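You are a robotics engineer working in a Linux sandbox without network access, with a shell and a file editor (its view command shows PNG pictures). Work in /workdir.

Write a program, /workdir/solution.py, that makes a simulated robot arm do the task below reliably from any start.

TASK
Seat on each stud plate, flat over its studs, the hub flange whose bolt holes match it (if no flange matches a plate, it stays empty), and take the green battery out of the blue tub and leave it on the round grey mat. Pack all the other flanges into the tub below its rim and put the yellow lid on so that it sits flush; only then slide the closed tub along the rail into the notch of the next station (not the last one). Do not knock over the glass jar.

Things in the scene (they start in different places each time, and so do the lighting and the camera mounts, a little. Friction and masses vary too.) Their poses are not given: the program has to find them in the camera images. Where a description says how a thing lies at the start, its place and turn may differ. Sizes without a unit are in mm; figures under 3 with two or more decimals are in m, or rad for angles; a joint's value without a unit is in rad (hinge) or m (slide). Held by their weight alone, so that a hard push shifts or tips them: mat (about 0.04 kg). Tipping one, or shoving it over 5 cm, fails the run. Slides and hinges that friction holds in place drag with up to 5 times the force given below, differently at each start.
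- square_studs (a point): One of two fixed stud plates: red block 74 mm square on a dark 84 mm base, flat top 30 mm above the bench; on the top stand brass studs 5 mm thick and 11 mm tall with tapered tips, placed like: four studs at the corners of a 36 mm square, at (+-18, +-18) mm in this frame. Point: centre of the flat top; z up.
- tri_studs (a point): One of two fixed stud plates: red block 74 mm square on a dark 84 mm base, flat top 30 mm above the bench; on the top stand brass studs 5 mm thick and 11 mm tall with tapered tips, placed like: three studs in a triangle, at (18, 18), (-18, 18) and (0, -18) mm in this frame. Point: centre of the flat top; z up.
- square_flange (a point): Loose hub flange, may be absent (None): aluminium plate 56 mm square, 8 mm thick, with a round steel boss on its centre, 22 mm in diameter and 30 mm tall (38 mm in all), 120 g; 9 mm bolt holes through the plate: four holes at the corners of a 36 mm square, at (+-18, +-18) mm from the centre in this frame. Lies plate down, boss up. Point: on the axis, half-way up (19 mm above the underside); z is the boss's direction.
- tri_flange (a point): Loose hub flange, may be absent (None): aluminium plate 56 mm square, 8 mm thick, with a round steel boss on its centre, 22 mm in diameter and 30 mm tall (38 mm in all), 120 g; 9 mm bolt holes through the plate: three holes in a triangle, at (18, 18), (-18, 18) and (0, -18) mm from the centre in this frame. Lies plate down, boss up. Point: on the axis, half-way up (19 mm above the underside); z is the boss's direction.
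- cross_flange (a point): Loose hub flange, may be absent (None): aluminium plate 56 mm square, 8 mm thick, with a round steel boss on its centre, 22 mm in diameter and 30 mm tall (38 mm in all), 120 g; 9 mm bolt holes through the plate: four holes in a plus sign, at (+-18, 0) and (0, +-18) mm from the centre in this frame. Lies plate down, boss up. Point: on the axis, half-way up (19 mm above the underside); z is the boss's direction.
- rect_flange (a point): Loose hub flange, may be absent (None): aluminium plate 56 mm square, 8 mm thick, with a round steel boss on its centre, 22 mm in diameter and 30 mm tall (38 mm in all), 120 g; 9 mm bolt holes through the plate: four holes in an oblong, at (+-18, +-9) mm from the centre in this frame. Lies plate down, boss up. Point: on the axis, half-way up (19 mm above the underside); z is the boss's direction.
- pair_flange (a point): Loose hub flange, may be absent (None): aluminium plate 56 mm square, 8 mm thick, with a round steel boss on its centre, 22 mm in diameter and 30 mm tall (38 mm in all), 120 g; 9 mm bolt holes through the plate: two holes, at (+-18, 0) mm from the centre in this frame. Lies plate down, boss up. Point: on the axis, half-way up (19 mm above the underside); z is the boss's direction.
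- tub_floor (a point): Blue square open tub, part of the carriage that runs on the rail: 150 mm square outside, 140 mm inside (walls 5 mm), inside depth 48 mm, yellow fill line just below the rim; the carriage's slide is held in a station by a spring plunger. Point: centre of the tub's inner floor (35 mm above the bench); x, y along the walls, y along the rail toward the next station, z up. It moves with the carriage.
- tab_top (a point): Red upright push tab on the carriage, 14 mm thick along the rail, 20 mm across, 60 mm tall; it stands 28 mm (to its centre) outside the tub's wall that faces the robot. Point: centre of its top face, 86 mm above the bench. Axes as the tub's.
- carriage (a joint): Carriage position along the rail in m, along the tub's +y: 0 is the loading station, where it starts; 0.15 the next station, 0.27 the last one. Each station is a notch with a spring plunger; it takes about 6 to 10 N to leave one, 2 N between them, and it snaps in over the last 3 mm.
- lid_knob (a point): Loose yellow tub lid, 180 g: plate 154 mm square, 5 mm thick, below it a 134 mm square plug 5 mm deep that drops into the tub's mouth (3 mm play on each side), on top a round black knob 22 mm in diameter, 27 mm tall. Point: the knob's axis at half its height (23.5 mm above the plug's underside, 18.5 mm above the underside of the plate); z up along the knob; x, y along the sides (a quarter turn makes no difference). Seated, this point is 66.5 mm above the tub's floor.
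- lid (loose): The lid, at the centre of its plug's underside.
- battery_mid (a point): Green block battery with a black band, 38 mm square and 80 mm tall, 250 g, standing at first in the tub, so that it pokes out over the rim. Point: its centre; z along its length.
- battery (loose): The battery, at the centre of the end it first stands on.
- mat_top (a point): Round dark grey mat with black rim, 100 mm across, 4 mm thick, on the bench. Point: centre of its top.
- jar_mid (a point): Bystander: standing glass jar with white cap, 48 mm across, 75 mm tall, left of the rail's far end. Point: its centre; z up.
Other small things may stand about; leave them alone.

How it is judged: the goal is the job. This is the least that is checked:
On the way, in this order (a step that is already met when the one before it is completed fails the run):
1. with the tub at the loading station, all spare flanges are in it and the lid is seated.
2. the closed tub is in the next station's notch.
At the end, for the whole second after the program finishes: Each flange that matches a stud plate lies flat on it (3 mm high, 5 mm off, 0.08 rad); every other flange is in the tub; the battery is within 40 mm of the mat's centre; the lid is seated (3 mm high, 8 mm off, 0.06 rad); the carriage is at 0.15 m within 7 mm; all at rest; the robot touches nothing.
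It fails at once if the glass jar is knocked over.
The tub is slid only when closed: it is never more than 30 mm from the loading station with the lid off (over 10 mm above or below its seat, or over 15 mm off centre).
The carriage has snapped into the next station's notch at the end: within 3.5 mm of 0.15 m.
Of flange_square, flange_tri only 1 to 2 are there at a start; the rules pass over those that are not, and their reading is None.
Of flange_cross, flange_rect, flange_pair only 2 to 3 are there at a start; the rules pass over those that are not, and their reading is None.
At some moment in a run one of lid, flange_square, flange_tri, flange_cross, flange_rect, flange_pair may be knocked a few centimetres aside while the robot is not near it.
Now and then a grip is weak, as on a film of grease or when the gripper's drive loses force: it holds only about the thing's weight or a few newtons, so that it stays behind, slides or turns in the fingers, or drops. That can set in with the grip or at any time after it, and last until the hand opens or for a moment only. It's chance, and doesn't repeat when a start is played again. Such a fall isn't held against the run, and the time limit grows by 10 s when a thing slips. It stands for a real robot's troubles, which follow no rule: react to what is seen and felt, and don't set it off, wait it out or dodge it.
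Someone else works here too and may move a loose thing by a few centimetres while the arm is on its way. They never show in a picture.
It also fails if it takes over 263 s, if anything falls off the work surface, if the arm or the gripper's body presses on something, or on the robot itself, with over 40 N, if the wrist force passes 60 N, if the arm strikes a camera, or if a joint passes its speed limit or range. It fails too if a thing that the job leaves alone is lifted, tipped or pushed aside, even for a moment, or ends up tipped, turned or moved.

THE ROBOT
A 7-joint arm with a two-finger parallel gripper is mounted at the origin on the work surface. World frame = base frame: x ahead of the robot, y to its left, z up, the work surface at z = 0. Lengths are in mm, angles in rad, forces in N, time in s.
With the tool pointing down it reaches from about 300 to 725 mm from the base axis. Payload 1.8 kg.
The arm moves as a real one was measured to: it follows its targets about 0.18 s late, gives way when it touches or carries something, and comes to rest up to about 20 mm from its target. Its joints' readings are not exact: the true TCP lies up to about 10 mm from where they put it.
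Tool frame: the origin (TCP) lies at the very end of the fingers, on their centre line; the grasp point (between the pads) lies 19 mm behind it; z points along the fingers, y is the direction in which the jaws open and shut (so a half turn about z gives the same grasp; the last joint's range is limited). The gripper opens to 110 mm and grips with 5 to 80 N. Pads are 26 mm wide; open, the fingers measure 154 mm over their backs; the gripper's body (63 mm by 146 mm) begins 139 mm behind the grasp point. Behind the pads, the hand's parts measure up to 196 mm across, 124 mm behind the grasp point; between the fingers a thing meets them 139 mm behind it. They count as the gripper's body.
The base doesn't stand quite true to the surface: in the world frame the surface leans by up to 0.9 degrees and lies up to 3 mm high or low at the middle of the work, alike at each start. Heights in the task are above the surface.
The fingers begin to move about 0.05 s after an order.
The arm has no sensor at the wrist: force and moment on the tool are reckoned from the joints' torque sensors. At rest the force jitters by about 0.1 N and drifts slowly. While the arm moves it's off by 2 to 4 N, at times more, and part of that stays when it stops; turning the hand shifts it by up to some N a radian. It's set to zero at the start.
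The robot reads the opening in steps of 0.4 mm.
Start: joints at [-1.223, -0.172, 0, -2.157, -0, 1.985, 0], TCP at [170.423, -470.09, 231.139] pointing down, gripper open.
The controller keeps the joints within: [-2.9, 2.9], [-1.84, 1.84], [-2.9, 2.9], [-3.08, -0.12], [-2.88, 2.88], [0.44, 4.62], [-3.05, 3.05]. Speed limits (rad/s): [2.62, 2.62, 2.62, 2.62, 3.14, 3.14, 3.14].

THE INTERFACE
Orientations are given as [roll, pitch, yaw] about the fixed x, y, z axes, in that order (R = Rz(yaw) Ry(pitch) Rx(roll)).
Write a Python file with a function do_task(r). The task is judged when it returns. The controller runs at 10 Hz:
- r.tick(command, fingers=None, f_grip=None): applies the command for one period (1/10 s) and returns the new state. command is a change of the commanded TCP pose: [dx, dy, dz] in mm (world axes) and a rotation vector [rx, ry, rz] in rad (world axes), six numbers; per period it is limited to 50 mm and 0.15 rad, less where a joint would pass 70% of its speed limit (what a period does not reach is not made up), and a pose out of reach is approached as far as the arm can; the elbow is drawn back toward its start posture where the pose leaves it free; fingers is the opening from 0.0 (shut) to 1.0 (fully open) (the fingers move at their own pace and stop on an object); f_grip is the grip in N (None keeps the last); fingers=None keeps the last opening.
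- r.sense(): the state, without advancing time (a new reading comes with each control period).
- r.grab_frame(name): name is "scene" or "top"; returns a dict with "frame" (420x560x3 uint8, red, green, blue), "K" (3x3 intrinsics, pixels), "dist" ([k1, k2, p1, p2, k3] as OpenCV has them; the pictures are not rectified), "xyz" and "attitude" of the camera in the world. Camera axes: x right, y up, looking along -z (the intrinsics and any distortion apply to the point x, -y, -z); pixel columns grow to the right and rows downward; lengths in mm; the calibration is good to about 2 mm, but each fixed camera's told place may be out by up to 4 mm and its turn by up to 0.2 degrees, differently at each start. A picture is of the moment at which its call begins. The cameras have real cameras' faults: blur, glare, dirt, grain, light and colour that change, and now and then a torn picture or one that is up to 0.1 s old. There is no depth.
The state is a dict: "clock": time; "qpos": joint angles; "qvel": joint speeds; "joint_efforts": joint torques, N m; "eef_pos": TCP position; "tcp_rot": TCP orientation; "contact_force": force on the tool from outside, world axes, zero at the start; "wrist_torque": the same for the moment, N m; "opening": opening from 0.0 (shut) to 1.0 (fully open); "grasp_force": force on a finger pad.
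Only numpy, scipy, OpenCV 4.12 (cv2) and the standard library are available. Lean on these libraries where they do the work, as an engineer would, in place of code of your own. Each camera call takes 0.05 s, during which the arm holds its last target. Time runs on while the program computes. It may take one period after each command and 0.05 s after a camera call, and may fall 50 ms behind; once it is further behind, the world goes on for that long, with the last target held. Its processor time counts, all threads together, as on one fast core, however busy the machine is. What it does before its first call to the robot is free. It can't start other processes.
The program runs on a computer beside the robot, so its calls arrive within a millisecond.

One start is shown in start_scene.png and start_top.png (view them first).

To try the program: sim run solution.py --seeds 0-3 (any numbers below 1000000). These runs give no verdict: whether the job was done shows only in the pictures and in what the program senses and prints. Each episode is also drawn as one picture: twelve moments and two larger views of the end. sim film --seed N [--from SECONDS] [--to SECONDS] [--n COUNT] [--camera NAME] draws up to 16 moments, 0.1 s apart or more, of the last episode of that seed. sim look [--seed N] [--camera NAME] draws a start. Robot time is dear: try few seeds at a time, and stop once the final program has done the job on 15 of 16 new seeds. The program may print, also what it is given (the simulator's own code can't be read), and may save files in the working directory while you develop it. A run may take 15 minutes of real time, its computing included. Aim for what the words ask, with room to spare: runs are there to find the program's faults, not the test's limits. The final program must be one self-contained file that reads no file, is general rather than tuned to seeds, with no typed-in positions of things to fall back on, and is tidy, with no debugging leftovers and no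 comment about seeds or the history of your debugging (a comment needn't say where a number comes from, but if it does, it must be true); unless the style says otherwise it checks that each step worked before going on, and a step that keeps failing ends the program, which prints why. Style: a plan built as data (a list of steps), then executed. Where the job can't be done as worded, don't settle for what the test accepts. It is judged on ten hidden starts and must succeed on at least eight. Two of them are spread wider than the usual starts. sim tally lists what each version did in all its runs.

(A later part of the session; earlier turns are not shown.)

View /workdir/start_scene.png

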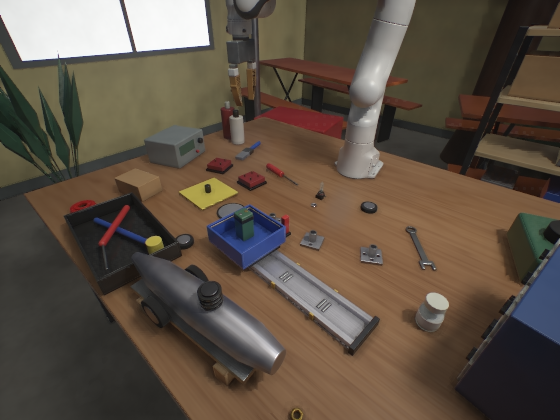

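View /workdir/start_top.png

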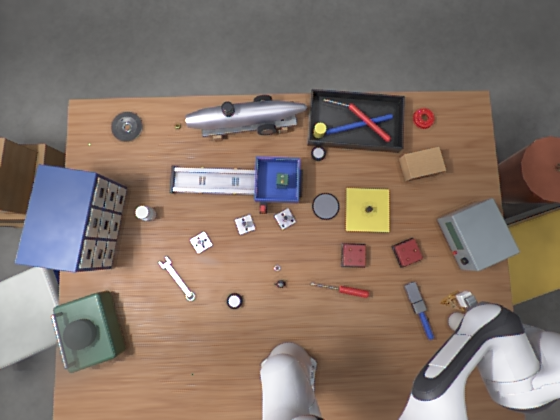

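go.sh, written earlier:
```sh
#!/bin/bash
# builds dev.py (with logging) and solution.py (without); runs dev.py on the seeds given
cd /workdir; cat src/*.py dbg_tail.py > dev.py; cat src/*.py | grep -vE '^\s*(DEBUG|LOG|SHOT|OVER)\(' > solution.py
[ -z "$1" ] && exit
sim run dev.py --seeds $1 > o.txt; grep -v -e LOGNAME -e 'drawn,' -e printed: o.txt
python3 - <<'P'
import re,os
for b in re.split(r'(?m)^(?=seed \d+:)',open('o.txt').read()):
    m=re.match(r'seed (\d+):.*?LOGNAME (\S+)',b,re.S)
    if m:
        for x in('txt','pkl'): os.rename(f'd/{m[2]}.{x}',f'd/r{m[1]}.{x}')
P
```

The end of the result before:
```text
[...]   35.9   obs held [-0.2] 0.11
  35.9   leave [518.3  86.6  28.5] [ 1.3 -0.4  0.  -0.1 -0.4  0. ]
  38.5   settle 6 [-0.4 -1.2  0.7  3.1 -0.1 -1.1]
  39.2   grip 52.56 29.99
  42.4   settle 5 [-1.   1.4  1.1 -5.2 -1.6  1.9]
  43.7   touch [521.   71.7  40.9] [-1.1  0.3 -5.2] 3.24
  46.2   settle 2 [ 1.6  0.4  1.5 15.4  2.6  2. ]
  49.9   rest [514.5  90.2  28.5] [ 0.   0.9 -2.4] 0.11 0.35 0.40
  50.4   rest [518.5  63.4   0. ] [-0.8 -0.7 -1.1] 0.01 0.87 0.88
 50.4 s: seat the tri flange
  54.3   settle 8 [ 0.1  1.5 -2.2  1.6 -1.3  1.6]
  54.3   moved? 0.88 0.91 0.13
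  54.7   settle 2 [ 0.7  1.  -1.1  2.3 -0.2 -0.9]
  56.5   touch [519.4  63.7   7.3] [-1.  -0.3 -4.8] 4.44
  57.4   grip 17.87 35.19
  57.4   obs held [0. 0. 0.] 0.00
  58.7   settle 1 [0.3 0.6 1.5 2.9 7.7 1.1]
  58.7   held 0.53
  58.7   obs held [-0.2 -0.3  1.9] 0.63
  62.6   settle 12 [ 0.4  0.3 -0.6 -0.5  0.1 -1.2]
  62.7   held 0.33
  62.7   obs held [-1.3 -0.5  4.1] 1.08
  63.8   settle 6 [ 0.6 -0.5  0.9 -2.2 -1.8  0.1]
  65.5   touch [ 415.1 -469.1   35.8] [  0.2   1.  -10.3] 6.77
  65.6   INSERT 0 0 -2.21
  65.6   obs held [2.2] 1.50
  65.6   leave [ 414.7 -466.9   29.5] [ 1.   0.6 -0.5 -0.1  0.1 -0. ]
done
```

```bash
cd /workdir && ./go.sh; awk 'length>100{print FILENAME": "FNR": "$0}' solution.py; python3 -m pyflakes solution.py; python3 - <<'P'
import ast,re
s=open('solution.py').read();t=ast.parse(s)
names=set()
for n in ast.walk(t):
    if isinstance(n,(ast.FunctionDef,ast.ClassDef)): names.add(n.name)
    if isinstance(n,ast.Name) and isinstance(n.ctx,ast.Store): names.add(n.id)
    if isinstance(n,ast.Attribute) and isinstance(n.ctx,ast.Store): names.add(n.attr)
print([n for n in names if len(re.findall(r'\b'+n+r'\b',s))<2])
for f in ast.walk(t):
    if isinstance(f,ast.FunctionDef):
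        st={n.id for n in ast.walk(f) if isinstance(n,ast.Name) and isinstance(n.ctx,ast.Store)}|{a.arg for a in f.args.args}
        ld={n.id for n in ast.walk(f) if isinstance(n,ast.Name) and isinstance(n.ctx,ast.Load)}
        if st-ld-{'_','self'}: print(f.name,st-ld)
P
grep -nE 'DEBUG|LOG|SHOT|OVER|seed' solution.py; OMP_NUM_THREADS=1 python3 t6.py | tail -30
```

```text
solution.py: 726:         as_before = expected is self.seen[name] and shift < 1.5 and flange.match > 0.8 * expected.match
solution.py: 775:             return replace(thing, pos=thing.pos + top.along_ray(middle, middle[2] + height) - middle)
solution.py: 785:                 guesses.append(fit(raised(thing, self.support(spot)), views, covers=covers, rounds=3))
solution.py: 873: LINKS = [(0, 333, 0), (0, 0, -1), (0, 316, 1), (82.5, 0, 1), (-82.5, 384, -1), (0, 0, 1), (88, 0, 1)]
['do_task']
plates [1.55 1.45]; 
 10 ['cross', 'rect', 'square', 'tri', 'pair'] 44.7 [-0.6  1.2  0.4] [ 0.9 -0.9 -0.5] [ 0.8  0.5 -1. ] [-0.1 -0.4  0. ] [ 0.1 -0.2 -3. ] [-0.4  0.3 -0.3]
plates [1.54 1.45];   cand [237.84 207.51   0.  ] 0.78 0.11 0.84;   cand [230.92 206.02   0.  ] 0.77 0.12 0.84; 
 11 ['rect', 'square', 'tri', 'cross'] 44.4 [0.5 0.6 1. ] [1.6 1.6 0.6] [-0.2  0.1 -2.4] [-0.  -1.3  0. ] [-0.5 -0.5  8.8] [-0.  -0.9  0.9]
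plates [1.46 1.08 0.77]; 
 12 ['tri', 'pair', 'cross', 'rect', 'square'] 45.1 [ 0.1 -0.4  0.5] [-0.3  0.3 -2.6] [ 1.2 -0.6 -0.8] [-0.1 -1.   0. ] [ 1.  -0.2 -7. ] [ 0.2 -0.1  0.5]
plates [1.43 1.43 0.83]; 
 13 ['rect', 'tri', 'square', 'cross', 'pair'] 45.0 [-0.2  0.5 -0.3] [-0.  -0.2  0.5] [-0.2 -0.7 -0.4] [-1.1 -0.8  0. ] [-0.  -0.2  3.8] [-0.2  0.4 -0.1]
plates [1.38 1.34 0.77]; 
 14 ['tri', 'pair', 'rect', 'cross'] 44.8 [ 0.5 -0.6  0.4] [ 1.8  1.2 -1.8] [-0.2  0.2 -0.7] [0.2 0.4 0. ] [-0.8  0.2  6.6] [-0.1  0.5  0.5]
plates [1.55 1.51 0.63]; 
 15 ['tri', 'cross', 'rect', 'pair'] 44.1 [ 0.7 -0.5  0.7] [ 0.  -0.2 -1. ] [ 0.4  1.5 -1.1] [ 0.2 -0.2  0. ] [ 0.2 -0.  -0.7] [0.3 2.5 1.2]
plates [1.42 1.18]; 
 16 ['tri', 'cross', 'pair'] 44.2 [-0.2  1.3 -0.2] [ 1.8  1.8 -1.2] [ 3.   3.1 -3.1] [ 0.3 -0.   0. ] [ 0.3 -0.9 -0.9] [0.9 1.6 0.9]
plates [1.46 1.41];   cand [ 294.44 -352.74    0.  ] 0.77 0.15 1.08;   cand [ 294.81 -351.48    0.  ] 0.76 0.16 1.05; 
 17 ['rect', 'square', 'pair'] 45.6 [ 0.2 -0.1  0.1] [ 0.8 -0.1  0.4] [ 0.5 -0.5 -0.2] [ 0.1 -0.1  0. ] [-0.1 -0.1 -0.1] [ 0.4  0.1 -1. ]
plates [1.53 1.5 ]; 
 18 ['pair', 'rect', 'square', 'cross'] 44.8 [ 0.2  0.3 -0.1] [1.2 1.4 0.7] [0.3 1.2 1.9] [-0.8 -0.9  0. ] [ 1.2  0.4 -7.4] [-1.  -0.6  0.3]
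plates [1.46 1.46 0.8 ]; 
 19 ['cross', 'pair', 'square', 'tri'] 44.6 [-0.4 -0.9  1.1] [-1.1  0.3  0.4] [-0.8 -0.2 -0.2] [ 0.9 -0.5  0. ] [-0.3  0.1  4.8] [-1.4 -1.2  0.3]
plates [1.32 1.35 0.77]; 
 20 ['pair', 'cross', 'tri'] 43.9 [-0.2  0.9 -0.4] [ 0.3  0.8 -2.5] [ 0.   1.  -6.8] [-1.  -1.2  0. ] [ 0.1 -0.8  1.4] [-0.4  0.5  0.9]
plates [1.47 1.42 0.75]; 
 21 ['tri', 'pair', 'cross'] 45.9 [3.8 3.1 0.6] [-0.4 -0.4  1. ] [-0.1  0.1  0.3] [0.4 0.9 0. ] [-2.  -1.   0.9] [-0.1 -0.3  0.6]
[[ 0.29  0.44  0.28 -0.01 -0.19 -0.18  0.49  0.26  0.07]
 [ 0.43  0.29  0.14 -0.38 -0.28  0.37  0.24  0.26 -0.06]
 [ 0.33 -0.21 -0.78  0.    0.9   0.13 -0.03 -0.11 -0.26]] 
 [[0.91 0.75 0.83 0.66 0.83 0.6  0.61 0.51 0.72]
 [0.86 0.83 0.94 0.71 0.67 0.89 0.41 0.53 0.77]
 [0.54 1.29 1.67 0.   5.16 0.57 1.74 0.89 1.19]]
```

```bash
cd /workdir && python3 - <<'P'
s=open('src/b_world.py').read()
s=s.replace('''        as_before = expected is self.seen[name] and shift < 1.5 and flange.match > 0.8 * expected.match
''','''        as_before = (expected is self.seen[name] and shift < 1.5
                     and flange.match > 0.8 * expected.match)
''')
s=s.replace('''            return replace(thing, pos=thing.pos + top.along_ray(middle, middle[2] + height) - middle)
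''','''            shift = top.along_ray(middle, middle[2] + height) - middle
            return replace(thing, pos=thing.pos + shift)
''')
s=s.replace('''                guesses.append(fit(raised(thing, self.support(spot)), views, covers=covers, rounds=3))
''','''                thing = raised(thing, self.support(spot))
                guesses.append(fit(thing, views, covers=covers, rounds=3))
''')
open('src/b_world.py','w').write(s)
s=open('src/c_arm.py').read()
s=s.replace("(82.5, 0, 1), (-82.5","(82.5, 0, 1),\n         (-82.5")
open('src/c_arm.py','w').write(s)
P
./go.sh; sim run solution.py --seeds 100-103 | tee v1.txt
```

```text
seed 100: ran (135.79 s, 4.24 s of it while the program computed)
  peaks (forces smoothed over 0.04 s; joint_speed as a share of its limit): {'wrist_N': 11.49, 'joint_speed': 0.38}; upsets: ['flange_pair knocked at 7.6 s']
  printed:
      2.1 s: put the battery on the mat
     18.3 s: pack the rect flange
     35.9 s: pack the cross flange
     53.7 s: pack the pair flange
     72.6 s: seat the square flange
     95.2 s: put the lid on
    111.6 s: slide the tub
    134.5 s: done, and every step checked
seed 101: ran (219.83 s, 3.98 s of it while the program computed)
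  peaks (forces smoothed over 0.04 s; joint_speed as a share of its limit): {'wrist_N': 8.82, 'joint_speed': 0.5}; upsets: ['lid knocked at 28.5 s']
  printed:
      1.8 s: put the battery on the mat
     17.5 s: pack the rect flange
     36.3 s: pack the cross flange
     53.4 s: seat the square flange
     72.4 s: put the lid on
     88.7 s: put the lid on
             failed: it does not go into its seat
    129.1 s: put the lid on
             failed: it does not go into its seat
    167.1 s: put the lid on
             failed: it slipped out of the fingers
    178.1 s: put the lid on
             failed: it does not go into its seat
    Stopped: could not put the lid on in 5 tries
seed 102: ran (166.22 s, 6.12 s of it while the program computed)
  peaks (forces smoothed over 0.04 s; joint_speed as a share of its limit): {'wrist_N': 13.34, 'joint_speed': 0.44}; upsets: ['flange_cross knocked at 10.1 s', 'flange_cross was moved 26 mm at 21.5 s']
  printed:
      2.4 s: put the battery on the mat
     18.8 s: pack the rect flange
     38.5 s: pack the cross flange
     58.1 s: pack the pair flange
             failed: it slipped out of the fingers
     70.3 s: pack the pair flange
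     88.9 s: seat the square flange
    108.2 s: seat the tri flange
    126.0 s: put the lid on
    141.9 s: slide the tub
    164.9 s: done, and every step checked
seed 103: ran (111.29 s, 3.99 s of it while the program computed)
  peaks (forces smoothed over 0.04 s; joint_speed as a share of its limit): {'wrist_N': 18.65, 'joint_speed': 0.38}; upsets: ['flange_cross was moved 18 mm at 20.1 s', 'flange_cross knocked at 21.9 s']
  printed:
      2.2 s: put the battery on the mat
     17.6 s: pack the rect flange
     34.5 s: pack the cross flange
     52.9 s: seat the square flange
     71.4 s: put the lid on
     87.9 s: slide the tub
    110.0 s: done, and every step checked
seed 100 drawn, picture: /workdir/pics/film_47_100.png
seed 101 drawn, picture: /workdir/pics/film_47_101.png
seed 102 drawn, picture: /workdir/pics/film_47_102.png
seed 103 drawn, picture: /workdir/pics/film_47_103.png
4 run
```

View /workdir/pics/film_47_101.png

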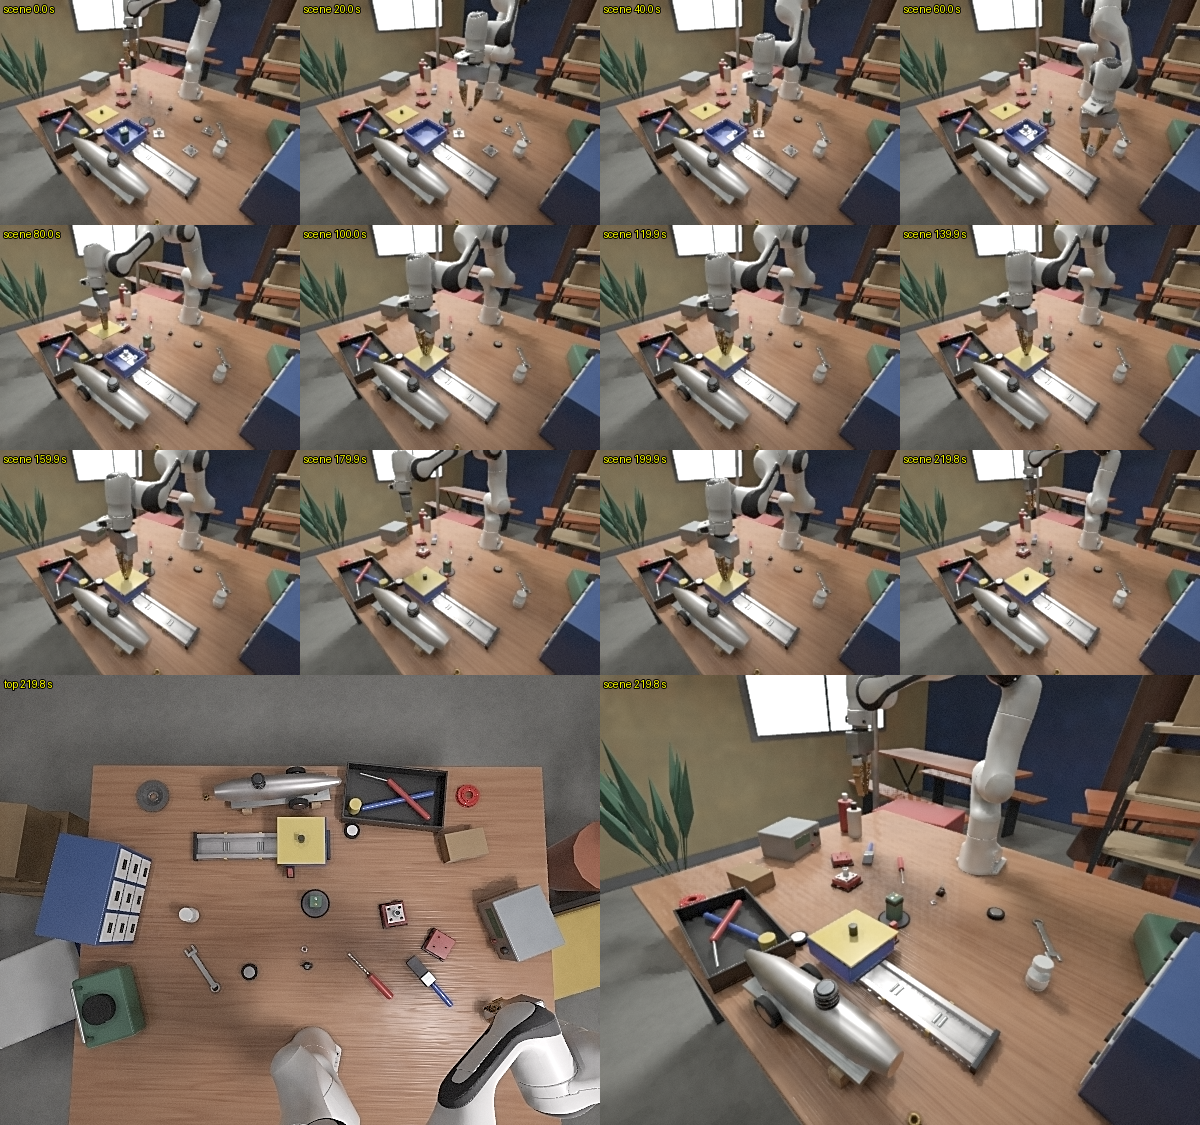

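```bash
cd /workdir && cp dbg_tail.py dbg.bak; echo 'MAX_TRIES=2' >> dbg_tail.py; ./go.sh 101; cp dbg.bak dbg_tail.py; grep -v -e cand -e settle d/r101.txt | awk '$1>66' | head -90; python3 ov.py 101 70 110
```

View /workdir/a.png

```text
seed 101: ran (137.29 s, 4.64 s of it while the program computed)
  peaks (forces smoothed over 0.04 s; joint_speed as a share of its limit): {'wrist_N': 15.73, 'joint_speed': 0.5}; upsets: ['lid knocked at 28.5 s']
      2.2 s: put the battery on the mat
     17.8 s: pack the rect flange
     37.4 s: pack the cross flange
     54.9 s: seat the square flange
     74.1 s: put the lid on
     90.6 s: slide the tub
    122.2 s: slide the tub
    136.0 s: done, and every step checked
1 run
  68.0   hand 0.68
  68.0   obs hand [ 0.9 -0.3] 0.47
  68.0   held 0.72
  68.0   obs held [ 0.1 -0.3  3.3] 0.77
  70.8   touch [ 451.8 -267.7   36.9] [ -1.1   0.7 -13. ] 8.45
  70.9   INSERT 0 0 -1.51
  70.9   obs held [1.5] 1.17
  70.9   leave [ 451.  -266.2   29.6] [ 1.7 -0.1 -0.4 -0.2 -0.3  0. ]
  74.1   closed? [-102.6 -321.6    0. ] 0.01 0.00
 74.1 s: put the lid on
  77.1   hand 0.89
  77.1   obs hand [ 0.6 -0.4] 0.42
  77.2   moved? 0.95 0.95 1.26
  79.6   touch [ 588.2 -285.     9.6] [-0.2  0.  -9.1] 5.08
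  79.7   obs hand [0.5] 0.41
  80.5   grip 18.57 45.51
  80.5   obs held [0. 0. 0.] 0.00
  83.5   hand 0.79
  83.5   obs hand [-0.1 -0.7] 0.46
  83.6   held 0.72
  83.6   obs held [-0.3  0.3  0.7] 0.45
  86.1   touch [684.1  38.2  88.2] [  0.5   0.2 -14.5] 7.95
  86.2   INSERT 0 0 -0.00
  86.2   obs held [0.] 0.00
  86.2   leave [682.9  38.6  78. ] [-0.5 -0.2 -0.  -0.  -0.2 -0.1]
  90.5   rest [683.   38.6  78. ] [ 0.1  0.  -0.1] 0.01 0.90 0.90
  90.6   closed? [-0.4 -4.8 78. ] -0.01 0.00
  90.6   travel 5.26
 90.6 s: slide the tub
  94.4   hand 0.79
  94.4   obs hand [-0.8  0.1] 0.45
  94.5   moved? 0.77 0.83 0.43
  97.0   grip 11.56 49.98
 100.0   nudge 17.57 8.00 4.54
 100.2       [575.4 207.9  62.7] [-1.3 -5.7  1. ]
 100.3       [575.3 208.2  62.7] [-0.8 -7.3  1.1]
 100.5       [575.3 209.1  62.7] [-1.  -6.1  1.3]
 100.5       [575.4 209.2  62.7] [-1.7 -3.7  1.7]
 100.7       [575.4 209.2  62.7] [-1.5 -3.5  1.7]
 100.8       [575.3 209.2  62.7] [-1.7 -3.7  1.9]
 100.8   nudge 16.36 14.00 4.54
 101.0       [575.3 209.3  62.7] [-1.6 -5.5  1.9]
 101.0       [575.3 210.3  62.7] [-0.5 -7.2  1. ]
 101.2       [575.2 213.6  62.7] [-0.1 -5.   1.1]
 101.2       [575.2 214.8  62.7] [ 0.3 -1.7  0.9]
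 101.3       [575.2 214.8  62.7] [ 0.2 -0.9  1.1]
 101.5       [575.2 214.8  62.7] [ 0.2 -1.1  1. ]
 101.5   nudge 10.70 8.00 4.54
 101.7       [575.2 215.1  62.7] [ 0.4 -4.1  1. ]
 101.8       [575.2 215.5  62.7] [ 0.1 -5.5  1.3]
 101.8       [575.2 216.1  62.7] [-0.9 -5.4  1.7]
 102.0       [575.2 215.9  62.7] [-1.4 -4.1  1.7]
 102.0       [575.2 215.9  62.7] [-1.3 -3.9  1.9]
 102.2       [575.2 215.9  62.7] [-1.4 -3.8  1.9]
 102.2   nudge 9.60 14.00 4.54
 102.3       [575.2 216.   62.7] [-0.9 -5.2  1.7]
 102.5       [575.1 216.3  62.7] [ 0.2 -9.9  1.1]
 102.5       [575.2 216.2  62.7] [-0.4 -8.9  1.5]
 102.7       [575.2 215.9  62.7] [-1.8 -5.1  1.7]
 102.8       [575.2 215.9  62.7] [-1.7 -5.   1.6]
 102.8       [575.2 215.9  62.7] [-1.6 -4.9  1.7]
 102.8   nudge 9.62 20.00 4.54
 103.0       [575.2 216.   62.7] [-1.5 -5.6  1.7]
 103.2       [575.1 216.5  62.7] [  0.4 -12.    1.5]
 103.2       [575.1 216.3  62.7] [ -0.7 -10.5   2.4]
 103.3       [575.2 215.9  62.7] [-2.  -5.3  2.2]
 103.5       [575.2 215.9  62.7] [-2.2 -5.2  1.9]
 103.5       [575.2 215.9  62.7] [-2.2 -5.2  1.9]
 103.5   nudge 9.63 26.00 4.54
 103.8       [575.2 216.   62.7] [-2.1 -5.8  2. ]
 103.8       [575.1 216.5  62.7] [ -0.2 -13.7   1.5]
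 104.0       [575.1 216.4  62.7] [  0.  -12.6   2.3]
 104.0       [575.3 215.9  62.7] [-2.8 -5.7  2.3]
 104.2       [575.3 215.9  62.7] [-3.  -5.4  2.9]
 104.2       [575.3 215.9  62.7] [-2.8 -5.6  2.9]
 104.2   nudge 9.64 32.00 4.54
 104.5       [575.2 215.9  62.7] [-2.6 -5.6  2.8]
 104.5       [575.1 216.6  62.7] [  0.3 -15.    2.3]
 104.7       [575.1 216.4  62.7] [ -0.2 -14.4   3.2]
 104.8       [575.3 215.8  62.7] [-3.3 -6.   3.7]
 104.8       [575.3 215.9  62.7] [-3.4 -5.7  3.8]
 105.0       [575.3 215.9  62.7] [-3.1 -5.8  3.6]
 105.0   nudge 9.67 38.00 4.54
 105.2       [575.2 215.9  62.7] [-3.1 -5.8  3.5]
 105.2       [575.1 216.7  62.8] [ -0.  -15.6   2. ]
 105.3       [575.1 218.3  62.7] [ -0.4 -10.5   2.6]
 105.5       [575.1 218.6  62.7] [-0.4 -2.6  0.6]
 105.5       [575.  218.6  62.7] [-0.8 -2.1  0.9]
 105.7       [575.  218.6  62.7] [-0.8 -2.2  1. ]
 105.7   nudge 6.89 44.00 4.54
```

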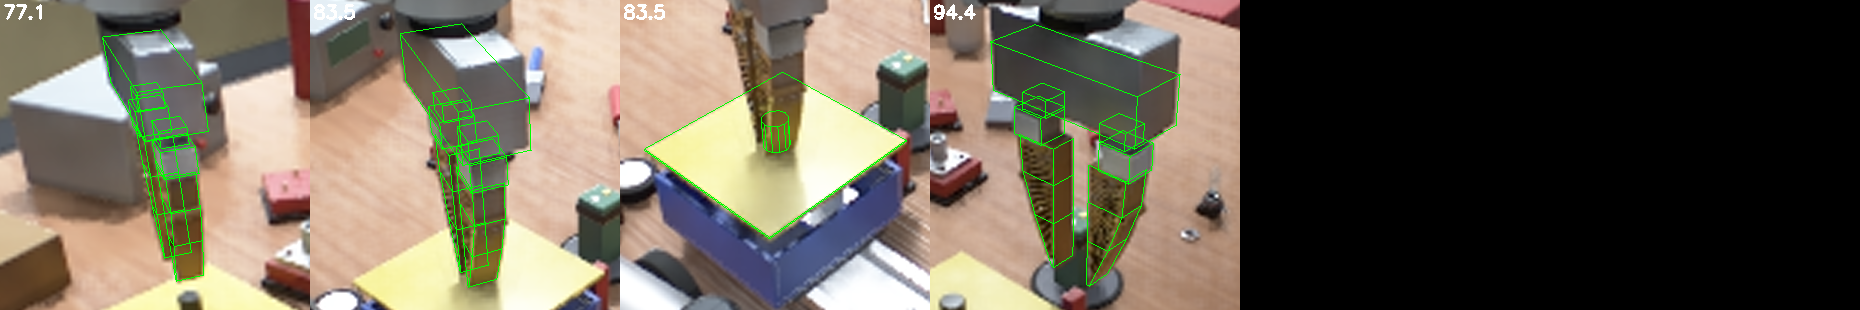

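```bash
cd /workdir && diff dbg.bak dbg_tail.py; grep -e nudge -e travel -e closed -e slid d/r101.txt; cp d/r101.pkl d/rA101.pkl; cat t1.py; ls d/*.pkl | tr '\n' ' '
cat > t11.py <<'P'
import t2
from t2 import *
T=[]
for s in sys.argv[1:]:
    L,S,O=pickle.load(open(f'd/r{s}.pkl','rb'));V=[View(Camera.told(f),f['frame']) for _,_,f in S[:2]];W=World(V)
    t0=W.tub;rail=np.r_[t0.rot[:,1],0,0,0]
    for i in [i for i,x in enumerate(S[:-1]) if x[1]=='top']:
        U=[View(v.camera,S[i+k][2]['frame']) for k,v in enumerate(V)];W.views=U
        lid=W.loose['lid']=W.find_lid();W.seen['lid']=lid
        on=lid.pos[2]>60;y=t0.local(lid.pos)[1];true=150.*(on and y>75)
        t=t0.moved(rail*true);tab=Thing(TAB,t.point(W.tab_place),t.rot)
        W.tub=t;cov=W.covers(*W.loose)[:5]+[lid]
        r=[t.local(fit(t,U[1:],[rail],[lid],rounds=14,margin=m).pos)[1] for m in(5,3)]
        f=[fit(tab,u,[rail],cov,margin=2) for u in(U[:1],U[1:],U)]
        print(s,'%.0f'%S[i][0],on,true,'lid %.1f'%(y-true),'tub',np.round(r,1),'tab',np.round([tab.local(x.pos)[1] for x in f],1),np.round([x.match for x in f],2))
        if on and len(T)<8: T+=[tile(U[1],t),tile(U[1],fit(t,U[1:],[rail],[lid],rounds=14,margin=5)),tile(U[0],f[0]),tile(U[1],f[1])]
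sheet(T,4)
P
OMP_NUM_THREADS=1 python3 t11.py A101 9 10 11 12
```

View /workdir/a.png

```text
  74.1   closed? [-102.6 -321.6    0. ] 0.01 0.00
  90.6   closed? [-0.4 -4.8 78. ] -0.01 0.00
  90.6   travel 5.26
 90.6 s: slide the tub
 100.0   nudge 17.57 8.00 4.54
 100.8   nudge 16.36 14.00 4.54
 101.5   nudge 10.70 8.00 4.54
 102.2   nudge 9.60 14.00 4.54
 102.8   nudge 9.62 20.00 4.54
 103.5   nudge 9.63 26.00 4.54
 104.2   nudge 9.64 32.00 4.54
 105.0   nudge 9.67 38.00 4.54
 105.7   nudge 6.89 44.00 4.54
 106.3   nudge -10.60 8.00 4.54
 107.0   nudge -10.60 14.00 4.54
 107.8   nudge -10.05 20.00 4.54
 108.5   nudge -4.46 8.00 4.54
 109.2   nudge -4.32 14.00 4.54
 109.8   nudge -4.30 20.00 4.54
 110.5   nudge -4.36 26.00 4.54
 111.2   nudge -4.39 32.00 4.54
 112.0   nudge -3.18 38.00 4.54
 112.7   nudge 9.20 8.00 4.54
 113.3   nudge 9.10 14.00 4.54
 114.0   nudge 9.11 20.00 4.54
 114.8   nudge 9.14 26.00 4.54
 115.5   nudge 8.32 32.00 4.54
 116.2   nudge -1.53 8.00 4.54
 117.3   slid 146.27 [ 1.4  1.4 -0.7]
 122.2   closed? [ 0.2  1.1 78. ] -0.01 0.00
 122.2   travel 145.79
122.2 s: slide the tub
 129.1   nudge 4.21 8.00 4.54
 129.8   nudge 3.02 14.00 4.54
 131.0   slid 3.52 [-1.  -1.2 -0.9]
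 136.0   closed? [ 0.1  1.1 78. ] -0.01 0.00
 136.0   travel 149.21
exec(open('src/a_vision.py').read())
import pickle,time
np.set_printoptions(precision=2,suppress=True,linewidth=200)
def tile(view,t,size=230):
    px=view.camera.project(t.point(t.shape.points));c=(px.min(0)+px.max(0))/2;k=size/(np.ptp(px,axis=0).max()+10)
    o=cv2.warpAffine(view.image.astype(np.uint8),np.array([[k,0,size/2-k*c[0]],[0,k,size/2-k*c[1]]]),(size,size),flags=cv2.INTER_CUBIC)
    s=t.shape;f=((t.local(view.camera.pos)-s.centres)*s.normals).sum(1)>0
    for i in np.flatnonzero(f): cv2.polylines(o,[np.rint(((px[s.bounds[i]:s.bounds[i+1]]-c)*k+size/2)*16).astype(np.int32)],True,(0,255,0),1,cv2.LINE_8,4)
    return o
def sheet(T,n,name='a.png'):
    T=T+[T[0]*0]*(-len(T)%n);cv2.imwrite(name,np.vstack([np.hstack(T[i:i+n]) for i in range(0,len(T),n)])[...,::-1])
if __name__=='__main__':
  T=[]
  for s in range(6):
    d=pickle.load(open(f'd/s{s}.pkl','rb'))
    V=[View(Camera.told(d[c][0]),np.median([f['frame'] for f in d[c][:7]],0).astype(np.uint8)) for c in('top','scene')]
    M=Map();t0=time.time()
    for nm,sh,col,z,z0,ol,n in [('tub',TUB,'blue',83,0,150,1),('lid',LID,'yellow',10,0,154,1),('bat',BATTERY,'green',115,35,38,1),('pl',BLANK_PLATE,'red',30,0,74,2),('fl',BLANK_FLANGE,'grey',8,0,56,7)]:
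        for st,p,R in M.search(M.colour(V[0],z,col),oblong(ol,ol),count=n):
            a=fit(Thing(sh,p+UP*z0,R),V[:1]);b=fit(a,V[1:],rounds=14)
            ex=''
            if nm in('pl','fl'):
                for t,v in((a,V[0]),(b,V[1])): ex+=str([(g.kind,round(float(e),2),round(float(g.yaw),1)) for e,g in pattern_scores(t,PLATES if nm=='pl' else FLANGES,[v])[:2]])
            print(s,nm,round(st,2),a.pos[:2],(b.pos-a.pos)[:2],'%.3f %.3f m %.2f %.2f'%(a.yaw,b.yaw-a.yaw,a.match,b.match),ex)
            if s in(1,3) : T+=[tile(V[0],a),tile(V[1],b)]
    print(time.time()-t0)
  sheet(T,8)
d/e1.pkl d/e2.pkl d/r10.pkl d/r101.pkl d/r11.pkl d/r12.pkl d/r19.pkl d/r20.pkl d/r21.pkl d/r3.pkl d/r4.pkl d/r5.pkl d/r6.pkl d/r9.pkl d/rA101.pkl d/rD19.pkl d/rD20.pkl d/rD21.pkl d/rT20.pkl d/rT21.pkl d/rU20.pkl d/s0.pkl d/s1.pkl d/s10.pkl d/s11.pkl d/s12.pkl d/s13.pkl d/s14.pkl d/s15.pkl d/s16.pkl d/s17.pkl d/s18.pkl d/s19.pkl d/s2.pkl d/s20.pkl d/s21.pkl d/s3.pkl d/s4.pkl d/s5.pkl d/s6.pkl d/s7.pkl d/s8.pkl d/s9.pkl A101 0 False 0.0 lid -304.1 tub [-0.1 -0.2] tab [-0.3  0.2 -0.1] [0.83 0.78 0.81]
A101 17 False 0.0 lid -304.1 tub [0.3 0.3] tab [-0.3  0.3  0. ] [0.83 0.8  0.81]
A101 37 False 0.0 lid -321.1 tub [0.4 0.3] tab [-0.3  0.3 -0. ] [0.83 0.8  0.81]
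A101 54 False 0.0 lid -321.0 tub [0.2 0.1] tab [-0.3  0.4  0. ] [0.82 0.81 0.81]
A101 74 False 0.0 lid -321.0 tub [0.2 0.1] tab [-0.3  0.4  0. ] [0.82 0.81 0.81]
A101 90 True 0.0 lid 0.5 tub [ 5.3 -1.2] tab [-0.3  0.4  0.1] [0.83 0.86 0.83]
A101 122 True 150.0 lid -3.1 tub [-4.3 -4.1] tab [-2.7 -1.7 -2.7] [0.78 0.   0.79]
A101 135 True 150.0 lid 0.3 tub [-0.8 -0.2] tab [-0.5  0.  -0.5] [0.77 0.   0.77]
9 0 False 0.0 lid -242.7 tub [0.1 0.1] tab [ 0.9 -0.2 -0. ] [0.68 0.85 0.73]
9 17 False 0.0 lid -242.7 tub [0.2 0.1] tab [ 2.2 -0.3 -0. ] [0.66 0.84 0.71]
9 34 False 0.0 lid -242.7 tub [0.1 0.1] tab [ 2.  -1.2  0. ] [0.67 0.83 0.7 ]
9 53 False 0.0 lid -242.6 tub [0.3 0.2] tab [ 2.4 -1.3 -0.2] [0.69 0.83 0.72]
9 72 False 0.0 lid -242.8 tub [0.2 0.2] tab [ 3.5 -1.3 -0. ] [0.67 0.83 0.7 ]
9 90 False 0.0 lid -242.8 tub [0.2 0.2] tab [ 2.8 -1.3 -0.1] [0.66 0.83 0.71]
9 106 True 0.0 lid -0.5 tub [-1. -1.] tab [1.6 0.  1.6] [0.69 0.   0.69]
9 129 True 150.0 lid -1.3 tub [-1.5 -1.5] tab [-1.  0. -1.] [0.44 0.   0.44]
10 0 False 0.0 lid -249.8 tub [-0.1 -0.1] tab [-0.6  0.9 -0.1] [0.72 0.79 0.73]
10 17 False 0.0 lid -249.7 tub [0.5 0.5] tab [-0.6  0.8 -0.1] [0.73 0.79 0.74]
10 36 False 0.0 lid -249.7 tub [0.5 0.5] tab [-0.6  0.9  0. ] [0.73 0.82 0.73]
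10 55 False 0.0 lid -249.7 tub [0.4 0.4] tab [-0.5  0.9  0. ] [0.73 0.82 0.73]
10 72 False 0.0 lid -249.7 tub [0.4 0.5] tab [-0.6  0.9  0. ] [0.73 0.82 0.73]
10 90 False 0.0 lid -249.7 tub [0.4 0.5] tab [-0.6  0.9 -0. ] [0.74 0.82 0.74]
10 110 False 0.0 lid -249.7 tub [0.4 0.5] tab [-0.6  0.9 -0. ] [0.74 0.82 0.74]
10 126 True 0.0 lid -0.7 tub [-0.5 -0.5] tab [-0.6  0.5 -0.2] [0.73 0.78 0.74]
10 150 True 150.0 lid -0.2 tub [0.1 0. ] tab [-1.7  1.5  1.2] [0.65 0.86 0.63]
11 0 False 0.0 lid -342.3 tub [-0.1 -0.2] tab [ 0.9 -0.2 -0.2] [0.61 0.92 0.76]
11 17 False 0.0 lid -342.4 tub [0.2 0.1] tab [ 0.7 -0.2 -0.2] [0.6  0.91 0.75]
11 35 False 0.0 lid -342.4 tub [0.1 0.1] tab [0.4 0.5 0.5] [0.68 0.72 0.7 ]
11 36 False 0.0 lid -342.3 tub [0.1 0.1] tab [0.3 0.7 0.5] [0.63 0.72 0.68]
11 54 False 0.0 lid -342.3 tub [0.1 0.1] tab [ 0.7 -0.2 -0.2] [0.59 0.92 0.75]
11 71 False 0.0 lid -342.4 tub [0.1 0.1] tab [ 0.8 -0.2 -0.2] [0.62 0.93 0.76]
11 92 False 0.0 lid -342.3 tub [0.1 0.1] tab [ 0.7 -0.2 -0.2] [0.65 0.93 0.78]
11 103 False 0.0 lid -344.4 tub [0.1 0. ] tab [ 0.7 -0.2 -0.2] [0.66 0.93 0.78]
11 104 False 0.0 lid -344.4 tub [0.1 0. ] tab [ 0.8 -0.2 -0.2] [0.62 0.93 0.76]
11 121 True 0.0 lid 0.2 tub [ 0.  -0.2] tab [ 0.6 -0.3 -0.3] [0.67 0.93 0.79]
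11 122 True 0.0 lid 0.0 tub [-0.  -0.2] tab [ 0.6 -0.3 -0.2] [0.66 0.93 0.79]
11 124 True 0.0 lid 0.0 tub [-0.  -0.2] tab [ 0.9 -0.3 -0.3] [0.61 0.93 0.76]
11 145 True 150.0 lid 0.3 tub [0.7 0.5] tab [1.3 0.  0.9] [0.83 0.   0.81]
12 0 False 0.0 lid -243.8 tub [-0.3 -0.3] tab [ 0.  -0.5 -0. ] [0.85 0.7  0.77]
12 17 False 0.0 lid -243.8 tub [0. 0.] tab [ 0.1 -0.5 -0. ] [0.85 0.71 0.77]
12 30 False 0.0 lid -243.8 tub [0. 0.] tab [ 0.  -0.5 -0. ] [0.85 0.71 0.78]
12 48 False 0.0 lid -243.8 tub [-0.1 -0. ] tab [ 0.  -0.4 -0. ] [0.85 0.71 0.77]
12 67 False 0.0 lid -243.8 tub [ 0. -0.] tab [ 0.1 -0.4 -0. ] [0.85 0.71 0.78]
12 81 False 0.0 lid -243.8 tub [-0.  0.] tab [ 0.  -0.5 -0. ] [0.85 0.71 0.78]
12 101 False 0.0 lid -243.8 tub [0. 0.] tab [ 0.1 -0.5 -0. ] [0.85 0.71 0.77]
12 119 False 0.0 lid -243.8 tub [0. 0.] tab [ 0.  -0.4 -0.1] [0.85 0.89 0.87]
12 135 False 0.0 lid -243.8 tub [0. 0.] tab [ 0.  -0.4 -0.1] [0.85 0.88 0.87]
12 154 False 0.0 lid -243.7 tub [0.2 0.1] tab [ 0.  -0.3 -0. ] [0.86 0.88 0.87]
12 170 True 0.0 lid 0.4 tub [0.5 0.4] tab [ 0.  -0.6 -0.1] [0.85 0.89 0.87]
12 194 True 150.0 lid 0.2 tub [-0.   0.1] tab [-0.8 -1.  -0.9] [0.89 0.89 0.89]
```

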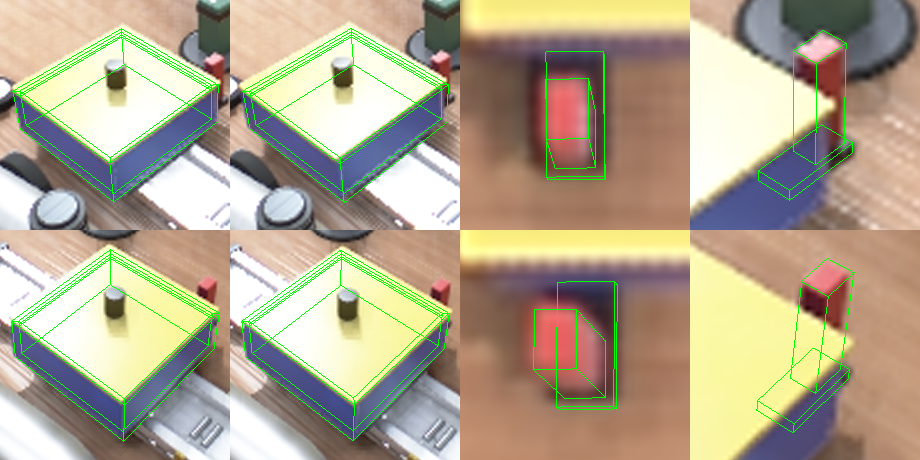

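```bash
cd /workdir && python3 - <<'P'
s=open('src/b_world.py').read()
a=s.index("    def find_tub"); b=s.index("    def shift_tub")
s=s[:a]+'''    def find_tub(self):
        """The tub on its rail: the median of where it is expected, its walls and its tab."""
        station, lid = self.loading_station, self.loose["lid"]
        rail, covers = np.r_[station.rot[:, 1], 0, 0, 0], list(self.loose.values())
        shifts = [0.0] + [self.tub.local(lid.pos)[1]] * int(self.over_tub(lid.pos))
        tub, = best_of([fit(self.tub.moved(rail * shift), self.views[1:], [rail], covers, rounds=14)
                        for shift in shifts], "tub")
        tab = fit(Thing(TAB, tub.point(self.tab_place), tub.rot), self.views, [rail],
                  covers + [tub], margin=2)
        travel = np.median([self.travel, station.local(tub.pos)[1],
                            station.local(tab.pos)[1] - self.tab_place[1]])
        DEBUG('  tub', self.travel, station.local(tub.pos)[1], station.local(tab.pos)[1] - self.tab_place[1])
        return station if abs(travel) < SNAP else station.moved(rail * travel)

'''+s[b:]
open('src/b_world.py','w').write(s)
s=open('src/a_vision.py').read()
s=s.replace("STATION = 150.0\n","STATION, SNAP = 150.0, 3.0\n")
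open('src/a_vision.py','w').write(s)
s=open('src/d_task.py').read()
s=s.replace('''        if abs(world.travel) < 3:
            world.loading_station = world.tub  # Measure from the closed tub, which looks different.
''','')
s=s.replace("if apart(arm.pose.pos, before) > 3:","if apart(arm.pose.pos, before) > 2:")
s=s.replace('''s: done, and every step checked")''','''s: done, and every step checked; "
              f"the tub is {cell.world.travel:.1f} mm along the rail")''')
open('src/d_task.py','w').write(s)
P
cat > t12.py <<'P'
import t2
from t2 import *
t2.DEBUG=lambda *a: print(np.round(a[1:],1),end=' ') if a[0]=='  tub' else 0
for s in sys.argv[1:]:
    L,S,O=pickle.load(open(f'd/r{s}.pkl','rb'));V=[View(Camera.told(f),f['frame']) for _,_,f in S[:2]];W=World(V)
    for i in [i for i,x in enumerate(S[:-1]) if x[1]=='top'][-4:]:
        W.views=[View(v.camera,S[i+k][2]['frame']) for k,v in enumerate(V)]
        lid=W.find_lid();W.loose={'lid':lid};W.seen['lid']=lid
        if lid.pos[2]>60 and W.tub.local(lid.pos)[1]>75: W.tub=replace(W.tub,pos=W.tub.point((0,150,0)))
        W.tub=W.find_tub();print(s,round(W.travel,1))
P
OMP_NUM_THREADS=1 python3 t12.py A101 9 10 11 12
cat > ends.py <<'P'
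import sys,glob,cv2,os,numpy as np
R=[]
for s in sys.argv[1:]:
    im=cv2.imread(max(glob.glob(f'pics/film_*_{s}.png'),key=os.path.getmtime))
    a=cv2.resize(im[770:1020,150:500],None,fx=2,fy=2,interpolation=cv2.INTER_CUBIC);b=cv2.resize(im[820:1070,730:1100],None,fx=2,fy=2,interpolation=cv2.INTER_CUBIC)
    r=np.hstack([a,b]);cv2.putText(r,s,(5,25),0,.9,(0,255,255),2);R.append(r)
cv2.imwrite('b.png',np.vstack(R))
P
python3 ends.py 100 102 103
```

View /workdir/b.png

```text
[0.  0.1 0.1] A101 0.0
[ 0.  -1.2 -0.1] A101 0.0
[150.  145.9 146.2] A101 146.2
[146.2 149.9 149.5] A101 149.5
[ 0.   0.2 -0.1] 9 0.0
[ 0.   0.2 -0.1] 9 0.0
[ 0. -1.  1.] 9 0.0
[150.  148.5 148.7] 9 148.7
[0.  0.5 0.4] 10 0.0
[0.  0.5 0.4] 10 0.0
[ 0.  -0.6 -0.5] 10 0.0
[150. 150. 151.] 10 150.0
[ 0.  -0.2 -0.3] 11 0.0
[ 0.  -0.2 -0.3] 11 0.0
[ 0.  -0.2 -0.3] 11 0.0
[150.  150.5 151.3] 11 150.5
[0. 0. 0.] 12 0.0
[0.  0.1 0.1] 12 0.0
[ 0.   0.3 -0. ] 12 0.0
[150.  150.2 149. ] 12 150.0
```

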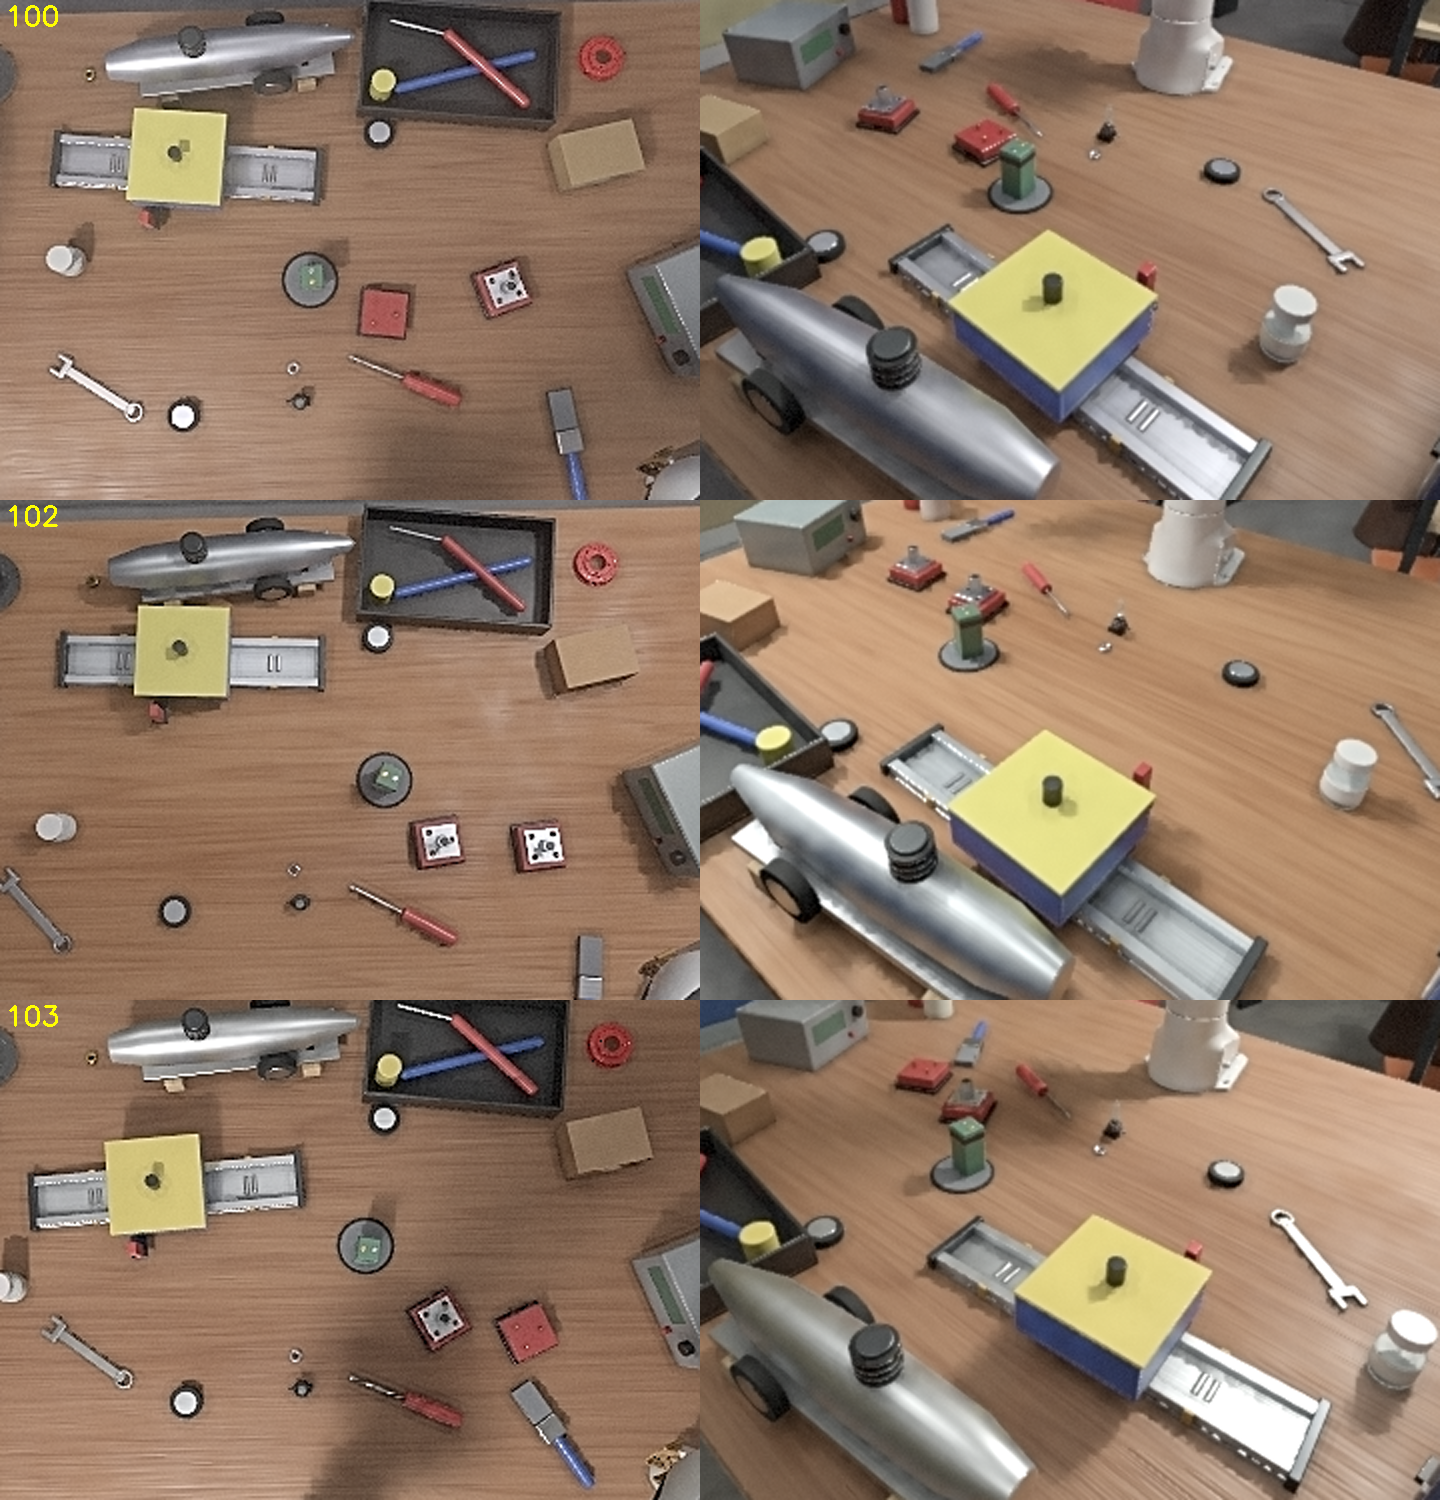

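```bash
cd /workdir && cat > lid_tail.py <<'P'
MAX_TRIES=2
def do_task(r):
    c=Workcell(r);w=c.world;P=make_plan(w);execute(P[:1],c)
    l=w.loose['lid'];g=c.pick('lid',LID_GRIP,[replace(l,pos=w.tub.point((-20,-125,LID_SEAT)))]);c.carry('lid',g,25);c.arm.held=None;c.arm.move_fingers(60.,40)
    survey_patiently(c);l=w.loose['lid'];print(w.tub.local(l.pos),l.tilt)
    execute(P[-2:-1],c)
    l=w.loose['lid'];g=c.pick('lid',LID_GRIP,[replace(l,pos=w.tub.point((-5,-22,LID_SEAT)))]);c.carry('lid',g,12);c.arm.held=None;c.arm.move_fingers(60.,40)
    survey_patiently(c);l=w.loose['lid'];print(w.tub.local(l.pos),l.tilt)
    execute(P[-2:-1],c);print('done')
P
sed 's/tip_tail/lid_tail/' gt.sh > gl.sh; bash gl.sh 101; grep -v -e cand -e settle -e hand d/r101.txt | awk '$1>17'
```

```text
seed 101: ran (77.4 s, 3.9 s of it while the program computed)
  peaks (forces smoothed over 0.04 s; joint_speed as a share of its limit): {'wrist_N': 8.31, 'joint_speed': 0.5}; upsets: ['lid knocked at 28.5 s']
      2.1 s: put the battery on the mat
    [ -95.3 -190.8    0. ] 0.0
     30.4 s: put the lid on
    [ -5.7 -20.6  83.1] 0.010480799686563744
     60.0 s: put the lid on
    done
1 run
  17.6   rest [485.   -1.9   4. ] [ 1.3  0.8 -0.3] 0.03 0.59 0.60
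  17.7   tub 0.00 0.28 0.06
  20.9   moved? 0.97 0.97 1.15
  23.2   touch [ 627.  -267.1   10.2] [-0.2 -0.1 -3.7] 4.72
  24.1   grip 16.82 45.14
  24.1   obs held [0. 0. 0.] 0.00
  30.2   rest [ 592.3 -154.6    0. ] [ 0.  -0.1 -0.3] 0.01 0.88 0.88
  30.4   tub 0.00 0.35 0.15
[ -95.3 -190.8    0. ] 0.0
  30.4   closed? [ -95.3 -190.8    0. ] 0.03 0.00
 30.4 s: put the lid on
  33.7   moved? 0.97 0.96 0.91
  36.2   touch [ 592.9 -154.5    9.8] [-0.5 -0.1 -7.3] 4.53
  37.1   grip 16.82 45.22
  37.1   obs held [0. 0. 0.] 0.00
  39.9   held 0.79
  39.9   obs held [-1.2 -0.8  0.8] 0.93
  42.2   touch [684.5  38.2  89.1] [  0.3   0.1 -11.5] 7.66
  42.3   INSERT 0 0 0.95
  42.3   obs held [-0.9] 0.82
  42.3   leave [682.8  37.7  78.4] [-0.6 -0.5  0.4 -0.1 -0.1 -0.3]
  46.6   rest [682.6  37.3  78. ] [0.  0.1 0. ] 0.01 0.90 0.90
  46.7   tub 0.00 -2.08 -0.05
  46.7   closed? [-0.8 -0.9 78. ] -0.01 0.00
  50.6   moved? 0.83 0.83 0.34
  53.1   touch [682.4  37.3  88.6] [ 0.3 -0.1 -8.1] 4.89
  54.0   grip 16.82 45.23
  54.0   obs held [0. 0. 0.] 0.00
  59.8   rest [678.8  16.7  78. ] [-0.5  0.7  5.1] 0.01 0.78 0.89
  60.0   tub 0.00 -0.57 0.09
[ -5.7 -20.6  83.1] 0.010480799686563744
  60.0   closed? [ -5.7 -20.6  83.1] -0.01 0.01
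 60.0 s: put the lid on
  63.7   moved? 0.80 0.78 0.49
  66.4   touch [677.9  17.4  93.1] [  0.2  -0.1 -11.5] 6.25
  67.3   grip 16.82 45.30
  67.3   obs held [0. 0. 0.] 0.00
  69.2   held 0.34
  69.2   obs held [-0.1 -0.3  0.5] 0.37
  71.6   touch [684.1  38.2  88.5] [  0.5   0.  -12.7] 7.50
  71.7   INSERT 0 0 0.21
  71.7   obs held [-0.2] 0.25
  71.7   leave [683.   38.2  78.1] [-0.4 -0.   0.1  0.8 -0.9 -0.2]
  75.9   rest [684.   37.3  78. ] [-0.   0.3  0.2] 0.01 0.89 0.90
  76.1   tub 0.00 -1.80 0.07
  76.1   closed? [ 0.6 -0.9 78. ] -0.00 0.00
done
```

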